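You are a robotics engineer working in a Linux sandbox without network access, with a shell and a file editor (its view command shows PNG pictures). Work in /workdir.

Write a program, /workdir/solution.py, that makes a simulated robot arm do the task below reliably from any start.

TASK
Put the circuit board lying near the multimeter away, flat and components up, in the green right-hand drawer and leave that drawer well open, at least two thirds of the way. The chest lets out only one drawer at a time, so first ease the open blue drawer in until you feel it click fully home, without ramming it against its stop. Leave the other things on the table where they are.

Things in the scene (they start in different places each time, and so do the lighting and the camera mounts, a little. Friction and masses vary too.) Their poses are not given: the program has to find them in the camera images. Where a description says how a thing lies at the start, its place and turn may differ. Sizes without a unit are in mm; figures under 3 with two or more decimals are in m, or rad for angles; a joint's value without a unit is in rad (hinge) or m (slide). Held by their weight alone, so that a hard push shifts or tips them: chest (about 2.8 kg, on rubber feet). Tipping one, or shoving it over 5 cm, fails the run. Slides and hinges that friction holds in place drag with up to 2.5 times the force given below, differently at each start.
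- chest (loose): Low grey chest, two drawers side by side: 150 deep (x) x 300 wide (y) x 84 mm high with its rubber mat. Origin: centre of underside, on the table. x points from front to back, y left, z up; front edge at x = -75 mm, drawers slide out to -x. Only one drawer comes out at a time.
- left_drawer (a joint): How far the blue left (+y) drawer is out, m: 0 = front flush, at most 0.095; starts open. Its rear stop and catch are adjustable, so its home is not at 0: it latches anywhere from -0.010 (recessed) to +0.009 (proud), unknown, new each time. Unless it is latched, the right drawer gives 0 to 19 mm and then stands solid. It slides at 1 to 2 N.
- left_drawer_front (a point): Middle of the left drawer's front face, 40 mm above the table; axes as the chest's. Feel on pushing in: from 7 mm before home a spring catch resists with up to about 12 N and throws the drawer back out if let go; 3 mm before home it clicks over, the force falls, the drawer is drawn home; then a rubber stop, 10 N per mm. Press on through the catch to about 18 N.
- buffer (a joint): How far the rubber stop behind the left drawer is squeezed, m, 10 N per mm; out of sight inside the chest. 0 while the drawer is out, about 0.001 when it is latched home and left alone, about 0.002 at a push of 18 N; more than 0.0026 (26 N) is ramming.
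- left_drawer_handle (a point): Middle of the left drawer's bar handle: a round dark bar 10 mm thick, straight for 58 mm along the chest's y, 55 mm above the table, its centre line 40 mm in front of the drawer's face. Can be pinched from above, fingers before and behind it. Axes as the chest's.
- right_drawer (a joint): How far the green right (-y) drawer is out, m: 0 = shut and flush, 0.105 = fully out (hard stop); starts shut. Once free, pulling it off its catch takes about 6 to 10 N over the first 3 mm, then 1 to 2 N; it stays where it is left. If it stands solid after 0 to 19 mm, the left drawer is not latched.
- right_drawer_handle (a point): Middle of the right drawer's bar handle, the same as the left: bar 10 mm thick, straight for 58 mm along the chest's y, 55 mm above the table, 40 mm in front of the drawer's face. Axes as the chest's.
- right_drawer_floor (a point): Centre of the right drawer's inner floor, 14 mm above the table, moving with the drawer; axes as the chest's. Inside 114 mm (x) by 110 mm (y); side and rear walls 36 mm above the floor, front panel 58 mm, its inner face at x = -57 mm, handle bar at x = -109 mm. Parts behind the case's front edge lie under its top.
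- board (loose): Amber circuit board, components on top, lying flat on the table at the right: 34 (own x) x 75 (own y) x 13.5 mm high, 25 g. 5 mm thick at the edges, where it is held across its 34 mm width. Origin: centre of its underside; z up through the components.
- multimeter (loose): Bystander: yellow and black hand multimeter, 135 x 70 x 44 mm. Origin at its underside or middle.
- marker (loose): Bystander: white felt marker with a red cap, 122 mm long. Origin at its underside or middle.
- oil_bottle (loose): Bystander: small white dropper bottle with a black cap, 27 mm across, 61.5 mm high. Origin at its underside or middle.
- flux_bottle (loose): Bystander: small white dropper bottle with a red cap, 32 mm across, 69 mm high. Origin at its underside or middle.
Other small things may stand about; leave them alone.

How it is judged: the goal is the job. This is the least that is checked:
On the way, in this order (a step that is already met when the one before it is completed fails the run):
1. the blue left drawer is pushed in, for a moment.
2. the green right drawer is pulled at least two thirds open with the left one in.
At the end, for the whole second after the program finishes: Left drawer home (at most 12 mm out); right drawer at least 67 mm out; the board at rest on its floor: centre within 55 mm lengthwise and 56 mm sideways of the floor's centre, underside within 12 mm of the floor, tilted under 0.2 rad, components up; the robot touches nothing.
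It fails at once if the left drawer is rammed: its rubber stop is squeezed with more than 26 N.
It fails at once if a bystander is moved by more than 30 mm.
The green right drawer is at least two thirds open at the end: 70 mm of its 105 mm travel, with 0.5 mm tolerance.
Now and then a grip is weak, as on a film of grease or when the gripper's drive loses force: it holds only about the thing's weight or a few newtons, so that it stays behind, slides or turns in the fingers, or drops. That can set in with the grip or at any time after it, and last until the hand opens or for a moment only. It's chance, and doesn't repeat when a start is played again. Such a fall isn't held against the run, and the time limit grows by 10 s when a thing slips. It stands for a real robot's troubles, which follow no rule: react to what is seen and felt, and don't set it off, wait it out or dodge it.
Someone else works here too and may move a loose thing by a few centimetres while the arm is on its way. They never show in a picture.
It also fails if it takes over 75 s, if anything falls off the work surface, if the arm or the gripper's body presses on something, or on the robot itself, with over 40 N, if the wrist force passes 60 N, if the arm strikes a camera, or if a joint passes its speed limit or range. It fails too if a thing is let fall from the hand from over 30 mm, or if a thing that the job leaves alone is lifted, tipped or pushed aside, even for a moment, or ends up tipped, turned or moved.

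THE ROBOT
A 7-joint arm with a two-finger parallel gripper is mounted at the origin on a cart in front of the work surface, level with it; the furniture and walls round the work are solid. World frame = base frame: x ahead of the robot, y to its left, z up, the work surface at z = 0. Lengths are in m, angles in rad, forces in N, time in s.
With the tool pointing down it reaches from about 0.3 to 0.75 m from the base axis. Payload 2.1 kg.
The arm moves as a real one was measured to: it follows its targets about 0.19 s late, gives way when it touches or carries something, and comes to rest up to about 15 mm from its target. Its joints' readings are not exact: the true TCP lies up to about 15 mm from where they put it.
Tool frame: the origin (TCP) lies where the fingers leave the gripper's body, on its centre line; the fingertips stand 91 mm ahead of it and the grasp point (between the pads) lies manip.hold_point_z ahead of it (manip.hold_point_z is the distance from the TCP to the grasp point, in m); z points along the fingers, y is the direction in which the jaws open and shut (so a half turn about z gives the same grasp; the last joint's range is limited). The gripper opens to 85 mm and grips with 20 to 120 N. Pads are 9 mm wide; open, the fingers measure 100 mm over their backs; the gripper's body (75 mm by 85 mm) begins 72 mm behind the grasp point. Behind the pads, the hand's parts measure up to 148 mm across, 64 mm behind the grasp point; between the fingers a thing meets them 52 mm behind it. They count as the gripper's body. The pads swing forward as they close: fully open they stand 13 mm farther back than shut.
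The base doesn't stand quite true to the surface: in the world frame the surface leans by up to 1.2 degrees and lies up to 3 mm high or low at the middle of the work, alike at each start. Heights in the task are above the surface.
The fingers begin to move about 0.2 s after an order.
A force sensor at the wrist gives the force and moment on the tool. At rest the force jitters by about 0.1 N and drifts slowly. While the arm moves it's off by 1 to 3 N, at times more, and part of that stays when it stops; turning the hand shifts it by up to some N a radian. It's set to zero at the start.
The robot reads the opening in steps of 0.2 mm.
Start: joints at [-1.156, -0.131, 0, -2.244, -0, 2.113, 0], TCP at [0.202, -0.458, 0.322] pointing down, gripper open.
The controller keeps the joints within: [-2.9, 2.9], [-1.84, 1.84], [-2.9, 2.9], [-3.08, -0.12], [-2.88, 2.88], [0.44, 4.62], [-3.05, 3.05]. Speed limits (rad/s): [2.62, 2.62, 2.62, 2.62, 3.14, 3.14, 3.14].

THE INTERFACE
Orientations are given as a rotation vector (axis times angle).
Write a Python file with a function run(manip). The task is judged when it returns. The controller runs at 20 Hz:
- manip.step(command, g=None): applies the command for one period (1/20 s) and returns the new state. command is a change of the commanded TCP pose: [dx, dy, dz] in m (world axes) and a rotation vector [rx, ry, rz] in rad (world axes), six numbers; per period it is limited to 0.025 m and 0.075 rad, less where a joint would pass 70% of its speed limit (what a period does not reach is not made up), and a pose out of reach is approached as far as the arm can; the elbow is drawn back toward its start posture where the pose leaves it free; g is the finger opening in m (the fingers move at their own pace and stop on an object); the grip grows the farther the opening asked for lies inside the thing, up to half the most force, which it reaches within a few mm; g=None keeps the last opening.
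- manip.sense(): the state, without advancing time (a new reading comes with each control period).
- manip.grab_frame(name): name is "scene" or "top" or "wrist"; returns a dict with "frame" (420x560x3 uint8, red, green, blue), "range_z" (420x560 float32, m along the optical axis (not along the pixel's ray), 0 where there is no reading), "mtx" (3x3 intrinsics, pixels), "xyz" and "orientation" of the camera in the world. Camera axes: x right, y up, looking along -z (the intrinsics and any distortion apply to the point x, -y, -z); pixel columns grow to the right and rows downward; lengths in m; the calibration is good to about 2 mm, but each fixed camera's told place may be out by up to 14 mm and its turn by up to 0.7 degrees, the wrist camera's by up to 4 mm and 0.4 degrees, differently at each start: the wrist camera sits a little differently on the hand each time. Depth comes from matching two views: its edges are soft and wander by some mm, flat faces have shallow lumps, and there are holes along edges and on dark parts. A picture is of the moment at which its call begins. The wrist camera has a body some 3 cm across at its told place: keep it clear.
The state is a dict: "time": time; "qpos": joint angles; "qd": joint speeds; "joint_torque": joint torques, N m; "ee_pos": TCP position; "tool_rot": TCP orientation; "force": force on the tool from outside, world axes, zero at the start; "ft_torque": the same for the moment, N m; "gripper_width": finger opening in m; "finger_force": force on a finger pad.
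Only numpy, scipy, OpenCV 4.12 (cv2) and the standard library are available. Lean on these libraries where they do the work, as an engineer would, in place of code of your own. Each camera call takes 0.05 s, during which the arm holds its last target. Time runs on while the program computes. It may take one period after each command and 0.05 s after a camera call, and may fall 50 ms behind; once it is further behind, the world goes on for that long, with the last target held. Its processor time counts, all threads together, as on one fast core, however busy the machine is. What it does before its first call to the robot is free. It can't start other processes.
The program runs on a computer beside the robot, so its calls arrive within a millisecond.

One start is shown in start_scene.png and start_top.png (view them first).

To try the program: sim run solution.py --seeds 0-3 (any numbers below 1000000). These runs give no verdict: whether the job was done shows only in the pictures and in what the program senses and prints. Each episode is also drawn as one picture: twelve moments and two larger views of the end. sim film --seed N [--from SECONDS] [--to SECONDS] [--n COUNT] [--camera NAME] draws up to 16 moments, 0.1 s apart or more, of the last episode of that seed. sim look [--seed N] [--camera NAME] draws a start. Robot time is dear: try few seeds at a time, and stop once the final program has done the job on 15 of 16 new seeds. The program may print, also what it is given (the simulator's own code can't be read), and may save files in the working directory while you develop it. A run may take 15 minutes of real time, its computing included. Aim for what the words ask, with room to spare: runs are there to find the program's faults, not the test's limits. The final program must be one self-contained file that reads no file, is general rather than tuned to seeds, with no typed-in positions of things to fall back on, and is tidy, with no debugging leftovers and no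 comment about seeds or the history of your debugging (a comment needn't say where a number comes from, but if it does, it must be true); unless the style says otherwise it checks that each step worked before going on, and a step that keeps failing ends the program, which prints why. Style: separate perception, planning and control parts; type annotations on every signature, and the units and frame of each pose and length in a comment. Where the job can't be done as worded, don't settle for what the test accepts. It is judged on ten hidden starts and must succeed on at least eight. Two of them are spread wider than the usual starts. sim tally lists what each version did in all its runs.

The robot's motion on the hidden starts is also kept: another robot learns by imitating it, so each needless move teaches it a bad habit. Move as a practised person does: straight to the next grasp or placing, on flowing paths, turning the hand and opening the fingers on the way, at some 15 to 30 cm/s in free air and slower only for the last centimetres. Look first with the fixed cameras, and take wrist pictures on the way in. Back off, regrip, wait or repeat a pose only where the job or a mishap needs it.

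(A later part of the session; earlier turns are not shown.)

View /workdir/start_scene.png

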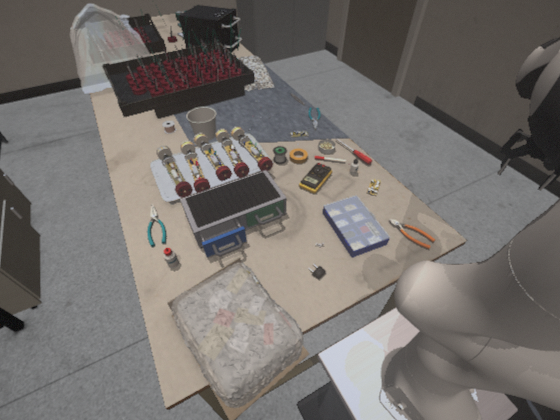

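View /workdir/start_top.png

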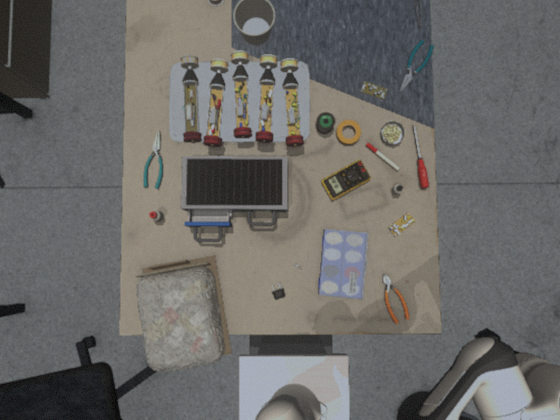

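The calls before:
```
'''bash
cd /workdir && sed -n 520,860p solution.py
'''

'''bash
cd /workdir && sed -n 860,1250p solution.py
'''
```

```text
RELEASE_OPENING = 0.041  # m, inside the drawer
TIP_UNDER_BAR = 0.013  # m that the tip reaches below a bar's centre line
OVER_HANDLES = 0.098  # m, height of the tip when it passes over bars and drawer fronts
VIEW_HEIGHT = 0.11  # m, height of the tip from which the wrist camera sees the board well
PLACE_LEAN = -0.07  # rad; leaning away from the case lifts the rear knuckle clear of its top
MOST_GRASP_LEAN = 0.45  # rad, to follow a board that has fallen askew
TOUCH_MARGIN = 0.005  # m above a surface from where the hand feels its way down


@dataclass(frozen=True)
class Route:
    """A timed path of the tip."""
    times: Array  # N, s
    points: Array  # N x 3, m, world
    turned: Array  # N, share of the turn from start to goal that is made
    start: Pose
    goal: Pose

    def at(self, time: float) -> Pose:
        """The hand's pose `time` s along the route."""
        share = np.interp(time, self.times, self.turned)
        return Pose(np.array([np.interp(time, self.times, axis) for axis in self.points.T]),
                    self.start.yaw + share * (self.goal.yaw - self.start.yaw),
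                    self.start.normal + share * (self.goal.normal - self.start.normal))


def plan_route(start: Pose, corners: list[Array], goal: Pose, end_speed: float = 0.0) -> Route:
    """A smooth route that rounds the `corners` (m, world) and ends at `end_speed` (m/s)."""
    polygon = np.array([start.origin, *corners, goal.origin])
    degree = min(2, len(polygon) - 1)
    knots = np.pad(np.linspace(0, 1, len(polygon) - degree + 1), degree, mode="edge")
    points = BSpline(knots, polygon, degree)(np.linspace(0, 1, 200))
    legs = np.diff(points, axis=0)
    lengths = np.linalg.norm(legs, axis=1) + 1e-9
    along = np.append(0, np.cumsum(lengths))
    across = np.append(0, np.cumsum(np.linalg.norm(legs[:, :2], axis=1) + 1e-5))
    turned = 0.5 - 0.5 * np.cos(np.pi * across / across[-1])
    bend = np.linalg.norm(np.gradient(np.gradient(points, along, axis=0), along, axis=0), axis=1)
    turn_rate = np.abs(np.gradient(turned * (goal.yaw - start.yaw), along))  # rad/m
    limit = np.minimum.reduce([np.sqrt(ACCELERATION / (bend + 1e-6)), TURN_SPEED / (turn_rate + 1e-6),
                               np.minimum(CRUISE_SPEED, 0.03 + 2.5 * (along[-1] - along))])
    limit[0], limit[-1] = 0.0, end_speed
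    gain = 2 * ACCELERATION * along  # squared speed gained by accelerating from the start
    squared = np.minimum(gain + np.minimum.accumulate(limit ** 2 - gain),
                         np.minimum.accumulate((limit ** 2 + gain)[::-1])[::-1] - gain)
    speed = np.sqrt(np.maximum(squared, 1e-10))
    times = np.append(0, np.cumsum(2 * lengths / (speed[1:] + speed[:-1])))
    return Route(times, points, turned, start, goal)


def arch(start: Array, goal: Pose, top: float) -> list[Array]:
    """Corners of a path up from `start`, across at z = `top` and down on `goal` (m, world)."""
    first = np.append(start[:2], max(top, start[2]))
    last = goal.origin + goal.normal * (top - goal.origin[2]) / goal.normal[2]
    inset = (last - first) * min(0.33, 0.12 / (np.linalg.norm(last - first) + 1e-6))
    rise = [start + 0.1 * (first - start), first] if top > start[2] + 0.01 else []
    return [*rise, first + inset, last - inset, last, goal.origin + 0.1 * (last - goal.origin)]


def swoop(goal: Pose) -> list[Array]:
    """Corners (m, world) of a path that glides down on `goal` with the wrist camera leading."""
    return [goal.to_world(corner) for corner in ([0.16, 0, 0.12], [0, 0, 0.085], [0, 0, 0.01])]


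def travel_level(survey: View, chest: Chest, start: Array, goal: Array) -> float:
    """World z (m) at which the tip, board and all, clears what stands between two points."""
    tallest = survey.along(start, goal, 0.05).heights.max(initial=0.0)
    return float(chest.origin[2] + max(tallest + 0.03, OVER_HANDLES))


def hand_at_chest(chest: Chest, tip: Array, lean: float = 0.0) -> Pose:
    """The hand at `tip` (m, chest frame), jaws along chest x, wrist `lean` rad toward the back."""
    return Pose(chest.to_world(tip), chest.yaw - np.pi / 2, chest.axes @ [np.sin(lean), 0, np.cos(lean)])


def push_pose(chest: Chest, lean: float) -> Pose:
    """The shut fingers a little in front of the left bar, leaning by `lean` rad."""
    standoff = BAR_RADIUS + FINGER_THICKNESS + 0.011 + 0.02 * lean
    return hand_at_chest(chest, chest.bar(LEFT) - [standoff, 0.008, TIP_UNDER_BAR], lean)


def choose_lean(survey: View, chest: Chest) -> float:
    """The least lean (rad) that keeps the pushing hand clear of tall things behind it."""
    nearby = survey.around(chest.to_world(chest.bar(LEFT)), 0.16)
    tall = nearby.points[nearby.heights > CHEST_HEIGHT + 0.012]
    for lean in np.linspace(0.0, 0.3, 7):
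        x, y, z = push_pose(chest, lean).to_local(tall).T
        gaps = np.maximum(np.abs(x) - np.interp(z, HAND_LEVELS, HAND_HALF_THICKNESS),
                          np.abs(y) - np.interp(z, HAND_LEVELS, HAND_HALF_WIDTH))
        if gaps.min(initial=1.0) > 0.02:
            break
    return float(lean)


def pinch_pose(chest: Chest) -> Pose:
    """The fingers before and behind the right bar."""
    return hand_at_chest(chest, chest.bar(RIGHT) - [0, 0, TIP_UNDER_BAR])


def place_pose(chest: Chest, overhang: float) -> Pose:
    """The hand just above the uncovered floor, the board's centre `overhang` m along tool x."""
    x = CHEST_FRONT - (chest.out[RIGHT] - PANEL_THICKNESS) / 2 - 0.002
    tip = np.array([x, DRAWER_Y[RIGHT] + overhang, FLOOR_HEIGHT + TOUCH_MARGIN])
    return hand_at_chest(chest, tip, PLACE_LEAN)


@dataclass(frozen=True)
class Grasp:
    """A way to take the board across its width."""
    hand: Pose  # just above the surface
    opening: float  # m
    clearance: float  # m from the fingers to other things, counted up to AMPLE_CLEARANCE


def plan_grasp(board: Board, obstacles: Array, near_yaw: float) -> Grasp:
    """The most central grasp that keeps clear of `obstacles` (m, world), turned near `near_yaw`."""
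    x, y, z = board.to_local(obstacles).T
    beside = np.abs(x) - np.interp(z, HAND_LEVELS, HAND_HALF_WIDTH)  # m from the shut hand
    half_thickness = np.interp(z, HAND_LEVELS, HAND_HALF_THICKNESS)
    options = []
    for opening in BOARD_OPENINGS:
        for shift in np.linspace(-0.02, 0.02, 11):  # m, board y
            gaps = np.maximum(beside - opening / 2, np.abs(y - shift) - half_thickness)
            clearance = np.partition(np.append(gaps, [AMPLE_CLEARANCE] * 4), 3)[3]  # skips specks
            options.append((abs(shift) - 1.5 * opening - 6 * clearance, shift, opening, clearance))
    _, shift, opening, clearance = min(options)
    tip = board.to_world([0, shift, TOUCH_MARGIN - pad_setback(opening)])
    slant = shorten(board.normal[:2], np.sin(MOST_GRASP_LEAN))
    normal = np.append(slant, np.sqrt(1 - slant @ slant))
    yaw = nearest_half_turn(board.yaw + np.pi / 2, near_yaw)
    return Grasp(Pose(tip, yaw, normal), opening, clearance)


def plan_nudge(board: Board, obstacles: Array) -> Optional[Array]:
    """A short slide (m, world) that gives the board room for a grasp; None if there is none."""
    obstacles = obstacles[::1 + len(obstacles) // 1000]
    places = board.to_local(obstacles)[:, :2]
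    best, most = None, LEAST_CLEARANCE
    for length in (0.015, 0.03):
        for angle in np.linspace(0, 2 * np.pi, 12, endpoint=False):
            slide = length * np.array([np.cos(angle), np.sin(angle), 0.0])  # m, board frame
            if (np.abs(places - slide[:2]) < np.divide(BOARD_SIZE, 2)).all(axis=1).any():
                continue
            grasp = plan_grasp(replace(board, origin=board.to_world(slide)), obstacles, 0.0)
            room = grasp.clearance + (grasp.opening - BOARD_OPENINGS[-1]) / 2 - 0.1 * length
            if room > most:
                best, most = board.axes @ slide, room
    return best


# --------------------------------------------------------------------------------------------
# Control
# --------------------------------------------------------------------------------------------

def tool_axes(hand: Pose) -> Rotation:
    """The tool's axes in the world for a pose of the hand."""
    return upright(hand.normal, hand.yaw) * Rotation.from_rotvec([np.pi, 0.0, 0.0])


def jacobian(angles: Array, point: Array) -> Array:
    """6 x 7: the hand's motion at `point` (m, world) and its turn, per rad of each joint."""
    twists = np.pi / 2 * np.array(LINKS)[:, 2]
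    turns = Rotation.from_euler("XZ", np.column_stack([twists, angles])).as_matrix()
    frame, origin, axes, levers = np.eye(3), np.zeros(3), [], []
    for (a, d, _), turn in zip(LINKS, turns):
        origin = origin + a * frame[:, 0]
        frame = frame @ turn
        origin = origin + d * frame[:, 2]
        axes.append(frame[:, 2])
        levers.append(point - origin)
    return np.hstack([np.cross(axes, levers), axes]).T


class Arm:
    """Steers the tip and leads each joint by as much as its friction holds it back."""

    def __init__(self, manip: Any) -> None:
        self.manip = manip
        self.state = manip.sense()
        self.camera_offset = wrist_camera_offset(manip.grab_frame("wrist"), self.state)  # m, tool y
        self.sent_position = np.array(self.state["ee_pos"])  # m, world: the commanded TCP
        self.sent_rotation = self.rotation
        self.target = Pose(self.tip, self.yaw, UP)
        self.directions = np.zeros(7)  # -1 to 1: the way each joint was last driven
        self.trim = np.zeros(3)  # m, world: added to the target to take out what error remains
        self.trail = [np.append(self.time, self.target.origin)]  # recent targets: s and m, world
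        self.forces = [self.force]

    @property
    def time(self) -> float:
        """Time of the last reading (s)."""
        return self.state["time"]

    @property
    def rotation(self) -> Rotation:
        """Measured tool axes in the world."""
        return Rotation.from_rotvec(self.state["tool_rot"])

    @property
    def yaw(self) -> float:
        """Measured yaw of the tool (rad), unwrapped about the middle of its range."""
        x, y, _ = self.rotation.apply([1.0, 0.0, 0.0])
        return HAND_YAW_MIDDLE + (np.arctan2(y, x) - HAND_YAW_MIDDLE + np.pi) % (2 * np.pi) - np.pi

    @property
    def tip(self) -> Array:
        """Measured tip (m, world)."""
        return self.state["ee_pos"] + self.rotation.apply(UP * TIP_Z)

    @property
    def force(self) -> Array:
        """Wrist force with its bias (N, world)."""
        return np.array(self.state["force"])

    @property
    def opening(self) -> float:
        """Measured finger opening (m)."""
        return self.state["gripper_width"]

    @property
    def is_shut(self) -> bool:
        """Whether the fingers have met, with nothing between them."""
        return self.opening < 0.001 and self.state["finger_force"] < 10.0

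    def holds(self, width: float) -> bool:
        """Whether the closed fingers stand on a thing `width` m thick; they flex by some mm."""
        return -0.008 < self.opening - width < 0.008

    def tare(self) -> Array:
        """The bias of the wrist force (N, world), provided the hand has just been in free air."""
        return np.median(self.forces, axis=0)

    def look(self, camera: str) -> Optional[View]:
        """Take a picture."""
        state, frame = self.manip.sense(), self.manip.grab_frame(camera)
        if camera != "wrist":
            return make_view(frame)
        offset = Rotation.from_rotvec(state["tool_rot"]).apply([0.0, self.camera_offset, 0.0])
        return make_view({**frame, "xyz": frame["xyz"] + offset}, state)

    def periods_due(self) -> int:
        """Periods of motion that the next step stands for: two after a picture, else one."""
        return 2 if self.manip.sense()["time"] > self.time + PERIOD / 2 else 1

    def step(self, target: Pose, opening: Optional[float] = None) -> None:
        """Move the target to a hand pose, order a finger opening (m) and run one period."""
        rotation = tool_axes(target)
        change = np.append(target.origin - self.target.origin,
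                           (rotation * tool_axes(self.target).inv()).as_rotvec())
        lead = self.joint_lead(change)
        rotation = Rotation.from_rotvec(lead[3:]) * rotation
        position = target.origin + self.trim + lead[:3] - rotation.apply(UP * TIP_Z)
        move = shorten(position - self.sent_position, 0.0248)
        turn = shorten((rotation * self.sent_rotation.inv()).as_rotvec(), 0.074)
        self.sent_position = self.sent_position + move
        self.sent_rotation = Rotation.from_rotvec(turn) * self.sent_rotation
        self.state, self.target = self.manip.step(np.concatenate([move, turn]), opening), target
        self.trail = [*self.trail[-10:], np.append(self.time, target.origin)]
        self.forces = [*self.forces[-5:], self.force]

    def joint_lead(self, change: Array) -> Array:
        """The command's lead on a target that has just moved by `change` (both m and rad, world)."""
        motion = jacobian(self.state["qpos"], self.tip)
        flange = self.state["ee_pos"] + self.rotation.apply(UP * FLANGE_Z)
        at_flange = jacobian(self.state["qpos"], flange)
        stiffness = JOINT_STIFFNESS + at_flange.T @ HAND_STIFFNESS @ at_flange
        swing = self.state["qd"] * PERIOD  # rad; of this, only the elbow's free swing is kept
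        turns = swing + np.linalg.pinv(motion) @ (change - motion @ swing)  # rad
        self.directions += np.minimum(np.abs(turns) / 0.002, 0.6) * (np.sign(turns) - self.directions)
        return motion @ np.linalg.solve(stiffness, JOINT_BIAS + JOINT_FRICTION * self.directions)

    def update_trim(self) -> None:
        """Slowly integrate the sideways error against the target of LAG ago; in free air only."""
        times, *axes = np.transpose(self.trail)
        due = np.array([np.interp(self.time - LAG, times, axis) for axis in axes])
        speed = np.linalg.norm((self.target.origin - due)[:2]) / LAG
        error = (due - self.tip) * [1, 1, 0] / (1 + (speed / 0.05) ** 2)
        self.trim = shorten(self.trim * (1 - 8.0 * speed * PERIOD) + 1.5 * PERIOD * error, 0.006)

    def slide(self, velocity: Array, opening: Optional[float] = None) -> None:
        """Move the target at `velocity` (m/s, world) for one period."""
        origin = self.target.origin + velocity * self.periods_due() * PERIOD
        self.step(replace(self.target, origin=origin), opening)

    def follow(self, route: Route, guide: "Guide") -> bool:
        """Run along a route, bending it to the guide's latest goal. False if the guide stops it."""
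        shift, drift = np.zeros(4), np.zeros(4)  # the bend so far (m, world, and rad), its rate
        clock, pace, end = 0.0, 1.0, route.times[-1]
        deadline = self.time + end + 2.5
        while clock < end:
            if not guide.watch(self, end - clock):
                return False
            elapsed = self.periods_due() * PERIOD
            owed = np.append(guide.goal.origin - route.goal.origin,
                             guide.goal.yaw - route.goal.yaw) - shift
            wanted = np.append(shorten(6 * owed[:3], 0.15), shorten(6 * owed[3:], TURN_SPEED))
            drift += 0.7 * (wanted - drift)
            shift += drift * PERIOD
            # The hand enters the last centimetres only through a funnel about the goal.
            astray = np.linalg.norm(owed[:2]) + 0.03 * abs(owed[3])
            distance = np.linalg.norm(route.at(clock).origin - route.goal.origin)
            held_back = (guide.precise and self.time < deadline and clock > end - 1.0
                         and astray > 0.005 + 0.06 * distance + 0.8 * max(distance - 0.05, 0.0))
            pace = float(np.clip(pace + (-0.35 if held_back else 0.25), 0.0, 1.0))
            clock += pace * elapsed
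            pose = route.at(clock)
            normal = pose.normal + guide.goal.normal - route.goal.normal
            normal = self.target.normal + 0.4 * (normal - self.target.normal)
            self.step(Pose(pose.origin + shift[:3], pose.yaw + shift[3], normal), guide.opening)
            if clock > 0.65:  # by now the hand has left its last contact
                self.update_trim()
        return True

    def touch_down(self, depth: float) -> float:
        """Creep on until a surface is felt, by at most `depth` m; returns how far it got (m)."""
        bias, start = self.tare(), self.target
        while True:
            sunk = -start.to_local(self.tip)[2]
            # An early touch is pressed a little harder, which levels a board that hangs askew.
            felt = (self.force - bias) @ start.normal > (2.0 if sunk > -0.004 else 8.0)
            if felt or sunk > depth or start.to_local(self.target.origin)[2] < -depth - 0.015:
                self.step(replace(start, origin=start.to_world([0.0, 0.0, -sunk])))
                return sunk
            self.slide(-CREEP_SPEED * start.normal)

    def move_fingers(self, opening: float, shift: Array) -> None:
        """Order an opening (m), move the hand by `shift` (m, world) and wait for the fingers."""
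        for count in range(30):
            before = self.opening
            self.slide(shift * (count < 5) / (5 * PERIOD), opening)
            stopped = count > 5 and abs(self.opening - before) < 0.001
            if count >= 4 and (stopped or abs(self.opening - opening) < 0.008):
                return


class Guide:
    """Keeps a route's goal and finger opening while the arm follows it."""

    precise = False

    def __init__(self, goal: Pose, opening: Optional[float] = None) -> None:
```

```text
    def __init__(self, goal: Pose, opening: Optional[float] = None) -> None:
        self.goal = goal
        self.opening = opening  # m

    def watch(self, arm: Arm, time_left: float) -> bool:
        """Called before each step with the route's remaining time (s); False stops the route."""
        return True


class CameraGuide(Guide):
    """Takes wrist pictures on the way in; stops at a bump, or if the goal is not to be seen."""

    precise = True
    window = (1.15, 0.35)  # s before the end of the route between which pictures are taken
    INTERVAL = 0.25  # s between pictures
    COMMIT = 0.55  # s before the end by which the goal must have been seen
    BUMP = 10.0  # N

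    def __init__(self, goal: Pose) -> None:
        super().__init__(goal)
        self.next_picture = 0.0  # s
        self.seen = False

    def watch(self, arm: Arm, time_left: float) -> bool:
        if self.window[1] < time_left < self.window[0] and arm.time >= self.next_picture:
            self.next_picture = arm.time + self.INTERVAL - PERIOD / 2
            view = arm.look("wrist")
            if view is not None:
                self.see(arm, view)
        bumped = np.linalg.norm(arm.force - arm.forces[0]) > self.BUMP
        return time_left > self.COMMIT or (self.seen and not bumped)

    def see(self, arm: Arm, view: View) -> None:
        """Update `goal` and `seen` from a picture."""
        raise NotImplementedError


class HandleGuide(CameraGuide):
    """Leads the hand to a drawer's handle, with the fingers `opening` m apart."""

    def __init__(self, chest: Chest, side: int, pose_for: Callable[[Chest], Pose],
                 opening: float) -> None:
        super().__init__(pose_for(chest))
        self.chest, self.side, self.pose_for, self.final_opening = chest, side, pose_for, opening

    def watch(self, arm: Arm, time_left: float) -> bool:
        if self.chest.to_local(arm.target.origin)[2] > BAR_HEIGHT + 0.02:
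            self.opening = self.final_opening
        return super().watch(arm, time_left)

    def see(self, arm: Arm, view: View) -> None:
        chest = refine_chest(view, self.chest, self.side)
        if chest is not None:
            self.chest, self.goal, self.seen = chest, self.pose_for(chest), True


class PickGuide(CameraGuide):
    """Leads the open fingers down on either side of the board."""

    window = (1.25, 0.2)

    def __init__(self, board: Board) -> None:
        self.board = board
        self.obstacles = np.empty((0, 3))  # m, world
        self.misses = 0  # pictures in a row without the board
        self.judged = False  # whether a nudge has been looked for
        self.grasp = plan_grasp(board, self.obstacles, HAND_YAW_MIDDLE)
        self.nudge: Optional[Array] = None  # m, world: the slide that a cramped board needs first
        super().__init__(self.grasp.hand)

    def watch(self, arm: Arm, time_left: float) -> bool:
        if time_left < self.window[0]:
            self.opening = self.grasp.opening
        if time_left < self.COMMIT and self.grasp.clearance < LEAST_CLEARANCE and not self.judged:
            self.judged = True
            self.nudge = None if self.board.leans else plan_nudge(self.board, self.obstacles)
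        return self.nudge is None and super().watch(arm, time_left)

    def see(self, arm: Arm, view: View) -> None:
        height = self.board.origin @ view.normal - view.level
        view = view.around(self.board.origin, 0.14)
        span = 0.026 + BOARD_SIZE[1] / 2 * np.hypot(*self.board.normal[:2])
        boards = find_boards(view, (height - span, max(height, 0.0) + span), most=1)
        self.misses = 0 if boards else self.misses + 1
        self.seen = bool(boards) or (self.seen and self.misses < 2)
        if boards:
            self.board = boards[0]
            nearby = view.around(self.board.origin, 0.08).points[::5]
            self.obstacles = obstacles_among(np.vstack([self.obstacles, nearby]), self.board)
            self.grasp = plan_grasp(self.board, self.obstacles, self.goal.yaw)
            self.goal = self.grasp.hand


class PlaceGuide(CameraGuide):
    """Leads the board into the right drawer, and stops if it is lost."""

    window = (1.25, 0.55)

    def __init__(self, chest: Chest, start: Array, overhang: float) -> None:
        super().__init__(place_pose(chest, overhang))
        self.chest = chest
        self.overhang = overhang  # m along tool x from the tip to the board's centre
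        self.seen = True
        self.last_held = start  # m, world: the tip when the grip last had the board's width

    def watch(self, arm: Arm, time_left: float) -> bool:
        if arm.holds(BOARD_SIZE[0]):
            self.last_held = arm.tip
        return not arm.is_shut and super().watch(arm, time_left)

    def see(self, arm: Arm, view: View) -> None:
        offsets = view.points - arm.tip.astype(np.float32)
        in_hand = np.einsum("ij,ij->i", offsets, offsets) < 0.06 ** 2
        board = measure_board(view.select(in_hand), Pose(arm.tip, arm.yaw + np.pi / 2, view.normal))
        if board is not None:
            self.overhang = arm.rotation.inv().apply(board.origin - arm.tip)[0]
        across = offsets @ arm.rotation.apply([0.0, 1.0, 0.0]).astype(np.float32)
        beyond = view.select(~in_hand | (np.abs(across) > BOARD_SIZE[0] / 2 + 0.006))
        self.chest = refine_chest(beyond, self.chest, RIGHT) or self.chest
        self.goal = place_pose(self.chest, self.overhang)


def bear_down(arm: Arm, chest: Chest, force: Array, weight: float) -> Array:
    """Velocity (m/s, world) that puts `weight` N on a bar, given the tared `force` (N, world).

    The weight keeps the chest's feet from sliding while a catch resists.
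    """
    sunk = BAR_HEIGHT - TIP_UNDER_BAR - chest.to_local(arm.target.origin)[2]
    speed = np.clip(0.006 * (weight - force @ chest.normal), -0.06, 0.06)
    return -chest.normal * np.clip(speed, 8 * (-0.001 - sunk), 8 * (0.022 - sunk))


def ease_home(arm: Arm, chest: Chest, most_force: float) -> bool:
    """Push the left drawer through its catch with up to `most_force` N; True if it feels home."""
    inward, bias = chest.axes[:, 0], arm.tare()
    flush = CHEST_FRONT - BAR_STANDOFF - BAR_RADIUS - FINGER_THICKNESS  # m, chest x of the tip
    speed, peak, clicked, on_stop = 0.0, 0.0, False, 0
    catch_at = -np.inf  # m out, where the catch began to resist
    deadline = arm.time + 8.0
    while arm.time < deadline:
        force = arm.force - bias
        load = -force @ inward
        out = flush - chest.to_local(arm.tip + TIP_UNDER_BAR * arm.target.normal)[0]
        if out < 0.024 and load > 7.0 and not clicked:
            peak, catch_at = max(peak, load), max(catch_at, out)
        clicked = clicked or (peak > 0 and load < 0.65 * peak and out < catch_at - 0.0015)
        on_stop += clicked and load > 0.85 * peak
        if on_stop >= 4:  # clicked over and standing on the stop: more would only shove the chest
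            return True
        if load > most_force or out < max(catch_at - 0.016, -0.024):
            return bool(out < LATCHED_OUT + 0.004 and peak > 0)
        wanted = 0.02 if peak > 0 else np.clip(3.0 * (out - speed * LAG - 0.010), 0.03, 0.10)
        speed = min(wanted, speed + 0.4 * PERIOD)
        arm.slide(inward * speed + bear_down(arm, chest, force, np.clip(load - 3.0, 0.0, 7.0)))
    return False


def pull_open(arm: Arm, chest: Chest, bias: Array) -> tuple[Chest, bool]:
    """Draw the pinched right drawer out, with the wrist force tared by `bias` (N, world).

    Returns the chest as it comes to rest, and whether the drawer stood solid. Pictures tell
    the drawer's own travel from a slide of the whole chest.
    """
    speed, slid, out, last_look = 0.0, 0.0, chest.out[RIGHT], arm.tip
    shut = chest.to_local(arm.tip)[0] + out  # m, chest x of the tip at no travel
    free_at = out  # m of travel at which it last ran lightly
    deadline = arm.time + 6.0
    while arm.time < deadline and arm.holds(2 * BAR_RADIUS):
        if out < 0.055 and np.linalg.norm(arm.tip - last_look) > 0.018:
            last_look, view = arm.tip, arm.look("wrist")
            seen = view and align_to_front_edge(view, chest)
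            if seen:
                slid += seen.to_local(arm.tip)[0] - chest.to_local(arm.tip)[0]
                chest = seen
        outward, force = -chest.axes[:, 0], arm.force - bias
        load = -force @ outward
        out = shut - chest.to_local(arm.tip)[0]
        if load < 10.0:
            free_at = out
        if load > 17.5 or out > free_at + 0.006 or slid > 0.012 or (load > 10.0 and out > WELL_OPEN):
            return chest.with_out(RIGHT, out), bool(out < 0.04)
        to_go = PULL_TO - out - speed * LAG - 0.003  # the arm coasts and springs back a little
        if to_go < 0.001:
            return chest.with_out(RIGHT, PULL_TO), False
        in_catch = out < 0.003 or (out < 0.03 and load > 7.0)
        speed = min(0.045 if in_catch else 0.14, 0.015 + 3.0 * to_go, speed + 0.5 * PERIOD)
        arm.slide(outward * speed + bear_down(arm, chest, force, 8.0 if in_catch else 0.0))
    return chest.with_out(RIGHT, out), False


# --------------------------------------------------------------------------------------------
# The job
# --------------------------------------------------------------------------------------------

class Job:
    """The steps of the task, each checked and, if need be, tried again."""

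    def __init__(self, manip: Any) -> None:
        self.arm = Arm(manip)
        self.way_out: list[Array] = []  # m, world: corners by which the hand leaves a contact
        for _ in range(ATTEMPTS):
            self.survey = self.arm.look("top")
            self.chest = self.survey and find_chest(self.survey)
            self.board = self.survey and find_target_board(self.survey)
            if self.chest and self.board:
                return
        raise StepFailed(f"the top camera does not show the {'board' if self.chest else 'chest'}")

    def go_over(self, guide: Guide, top: float, end_speed: float) -> bool:
        """Arch over to the guide's goal at world z `top` (m), arriving at `end_speed` (m/s)."""
        corners, self.way_out = self.way_out, []
        corners += arch(corners[-1] if corners else self.arm.target.origin, guide.goal, top)
        return self.arm.follow(plan_route(self.arm.target, corners, guide.goal, end_speed), guide)

    def go_straight(self, tip: Array, end_speed: float = 0.0) -> None:
        """Move the tip in a line to `tip` (m, world), arriving at `end_speed` (m/s)."""
        goal = replace(self.arm.target, origin=tip)
        self.arm.follow(plan_route(self.arm.target, [], goal, end_speed), Guide(goal))

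    def hover(self, over: Array, height: float, opening: Optional[float] = None) -> None:
        """Rise to `height` (m) above the point `over` (m, world), the fingers `opening` m apart."""
        start, z = self.arm.target, self.chest.origin[2] + height
        guide = Guide(Pose(np.append(over[:2], z), start.yaw, self.chest.normal), opening)
        corner = np.append(start.origin[:2], 0.8 * z + 0.2 * start.origin[2])
        self.arm.follow(plan_route(start, [corner], guide.goal), guide)

    def find_chest_again(self) -> None:
        """Back away upward and look for a chest that is not where it was."""
        self.hover(self.chest.to_world([CHEST_FRONT - 0.07, -0.1, 0.0]), 0.22)
        view = self.arm.look("wrist")
        for side in (LEFT, RIGHT):
            self.chest = (view and refine_chest(view, self.chest, side)) or self.chest

    def latch_left(self, most_force: float) -> None:
        """Push the blue drawer home with the shut fingers, with up to `most_force` N."""
        arm, lean = self.arm, choose_lean(self.survey, self.chest)
        for _ in range(ATTEMPTS):
            guide = HandleGuide(self.chest, LEFT, partial(push_pose, lean=lean), 0.0)
            if np.linalg.norm(arm.tip - guide.goal.origin) > 0.35:
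                route = plan_route(arm.target, swoop(guide.goal), guide.goal, CREEP_SPEED)
                arrived = arm.follow(route, guide)
            else:
                arrived = self.go_over(guide, self.chest.origin[2] + OVER_HANDLES, CREEP_SPEED)
            self.chest = guide.chest
            if not arrived:
                self.find_chest_again()
                continue
            home = ease_home(arm, self.chest, most_force)
            inward = self.chest.axes[:, 0]
            self.way_out = [arm.tip - 0.008 * inward, arm.tip - 0.011 * inward]
            if home:
                self.chest = self.chest.with_out(LEFT, 0.0)
                return
        raise StepFailed("the blue drawer does not go home")

    def open_right(self) -> None:
        """Pinch the green drawer's bar, pull the drawer out and let go."""
        arm, locked = self.arm, False
        for _ in range(ATTEMPTS):
            if locked:
                self.latch_left(FIRM_PUSH)
            guide = HandleGuide(self.chest, RIGHT, pinch_pose, BAR_OPENING)
            arrived = self.go_over(guide, self.chest.origin[2] + OVER_HANDLES, 0.0)
            self.chest = guide.chest
            if not arrived:
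                locked = False
                self.find_chest_again()
                continue
            bias = arm.tare()
            arm.move_fingers(0.0, np.zeros(3))
            self.chest, locked = pull_open(arm, self.chest, bias)
            if locked:  # shut it again, so that the blue drawer can go home
                self.go_straight(pinch_pose(self.chest.with_out(RIGHT, -0.012)).origin)
                self.chest = self.chest.with_out(RIGHT, 0.0)
            arm.move_fingers(BAR_OPENING, pinch_pose(self.chest).origin - arm.target.origin)
            if self.chest.out[RIGHT] > WELL_OPEN:
                return
        raise StepFailed(f"the green drawer {'stays locked' if locked else 'does not open'}")

    def nudge_board(self, slide: Array) -> None:
        """Press the shut fingers lightly on the board and draw it along `slide` (m, world)."""
        arm = self.arm
        arm.move_fingers(0.0, np.zeros(3))
        self.go_straight(self.board.to_world([0, 0, BOARD_HEIGHT + TOUCH_MARGIN]), CREEP_SPEED)
        arm.touch_down(0.02)
        self.go_straight(arm.target.origin - 0.006 * UP)
        self.go_straight(arm.target.origin + slide + shorten(slide, 0.005))  # the arm gives a little

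    def pick(self) -> bool:
        """Set the fingers down beside the board and close them; True if they hold it."""
        arm, guide = self.arm, PickGuide(self.board)
        top = travel_level(self.survey, self.chest, arm.tip, guide.goal.origin)
        arrived = self.go_over(guide, max(top, self.board.origin[2] + VIEW_HEIGHT), CREEP_SPEED)
        self.board = guide.board
        if guide.nudge is not None:
            self.nudge_board(guide.nudge)
        if not arrived or arm.touch_down(0.008 if self.board.leans else 0.016) < -0.005:
            return False
        swing = pad_setback(arm.opening) - pad_setback(BOARD_SIZE[0])
        arm.move_fingers(0.0, UP * (swing - 0.0005))  # the fingertips skim the surface
        if arm.holds(BOARD_SIZE[0]):
            return True
        arm.move_fingers(guide.grasp.opening, np.zeros(3))
        return False

    def place(self) -> Optional[Array]:
        """Set the board down in the drawer. If it is lost on the way, returns where (m, world)."""
        arm = self.arm
        guide = PlaceGuide(self.chest, arm.tip, arm.target.to_local(self.board.origin)[0])
        for _ in range(ATTEMPTS):
            top = travel_level(self.survey, self.chest, arm.tip, guide.goal.origin)
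            down = self.go_over(guide, top, CREEP_SPEED) and arm.touch_down(0.016) > -0.015
            self.chest = guide.chest
            if down:
                arm.move_fingers(RELEASE_OPENING, np.zeros(3))
                return None
            if arm.is_shut:
                return guide.last_held
        raise StepFailed("the board does not come down on the drawer's floor")

    def look_for_board(self, lost_at: Optional[Array]) -> None:
        """Find the board after a release, or after a mishap at `lost_at` (m, world)."""
        arm, taken_from = self.arm, self.board.origin
        spot = arm.tip if lost_at is None else lost_at
        blind_side = arm.target.axes[:, 0]
        viewpoints = [(0.15, 0.04), (0.22, 0.11), (0.30, 0.20)]  # m: height, shift to the blind side
        if lost_at is None:
            viewpoints[0] = (VIEW_HEIGHT, 0.0)
        for height, shift in viewpoints:
            self.hover(spot + shift * blind_side, height, max(RELEASE_OPENING, arm.opening))
            for camera in ("wrist", "top", "scene"):
                view = arm.look(camera)
                boards = view and find_boards(view.along(taken_from, spot, 0.16), (-0.01, 0.11), 1)
                if boards and np.hypot(*boards[0].origin[:2]) < REACH:
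                    self.board = boards[0]
                    if camera == "wrist":
                        self.chest = refine_chest(view, self.chest, RIGHT) or self.chest
                    else:  # a fixed camera is trusted for the height above the table only
                        drop = view.on_table(self.board.origin)[2] - self.chest.origin[2]
                        self.board = replace(self.board, origin=self.board.origin - drop * UP)
                    return
        raise StepFailed("the board is nowhere to be seen")

    def stow_board(self) -> None:
        """Move the board until it is seen to lie flat in the green drawer."""
        for _ in range(ATTEMPTS + 2):
            self.look_for_board(self.place() if self.pick() else self.board.origin)
            if not self.board.components_up:
                raise StepFailed("the board has fallen on its components and cannot be turned over")
            if lies_in_drawer(self.board, self.chest):
                return
        raise StepFailed("the board could not be brought into the drawer")


def run(manip: Any) -> None:
    """Do the task; print the reason if a step keeps failing."""
    try:
        job = Job(manip)
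        job.latch_left(PUSH)
        job.open_right()
        job.stow_board()
        if job.chest.out[RIGHT] < LEAST_OPEN:
            job.open_right()
            job.hover(job.arm.tip, OVER_HANDLES)
        print("Done: the board lies in the open green drawer.")
    except StepFailed as failure:
        print(f"Stopped: {failure}.")
```

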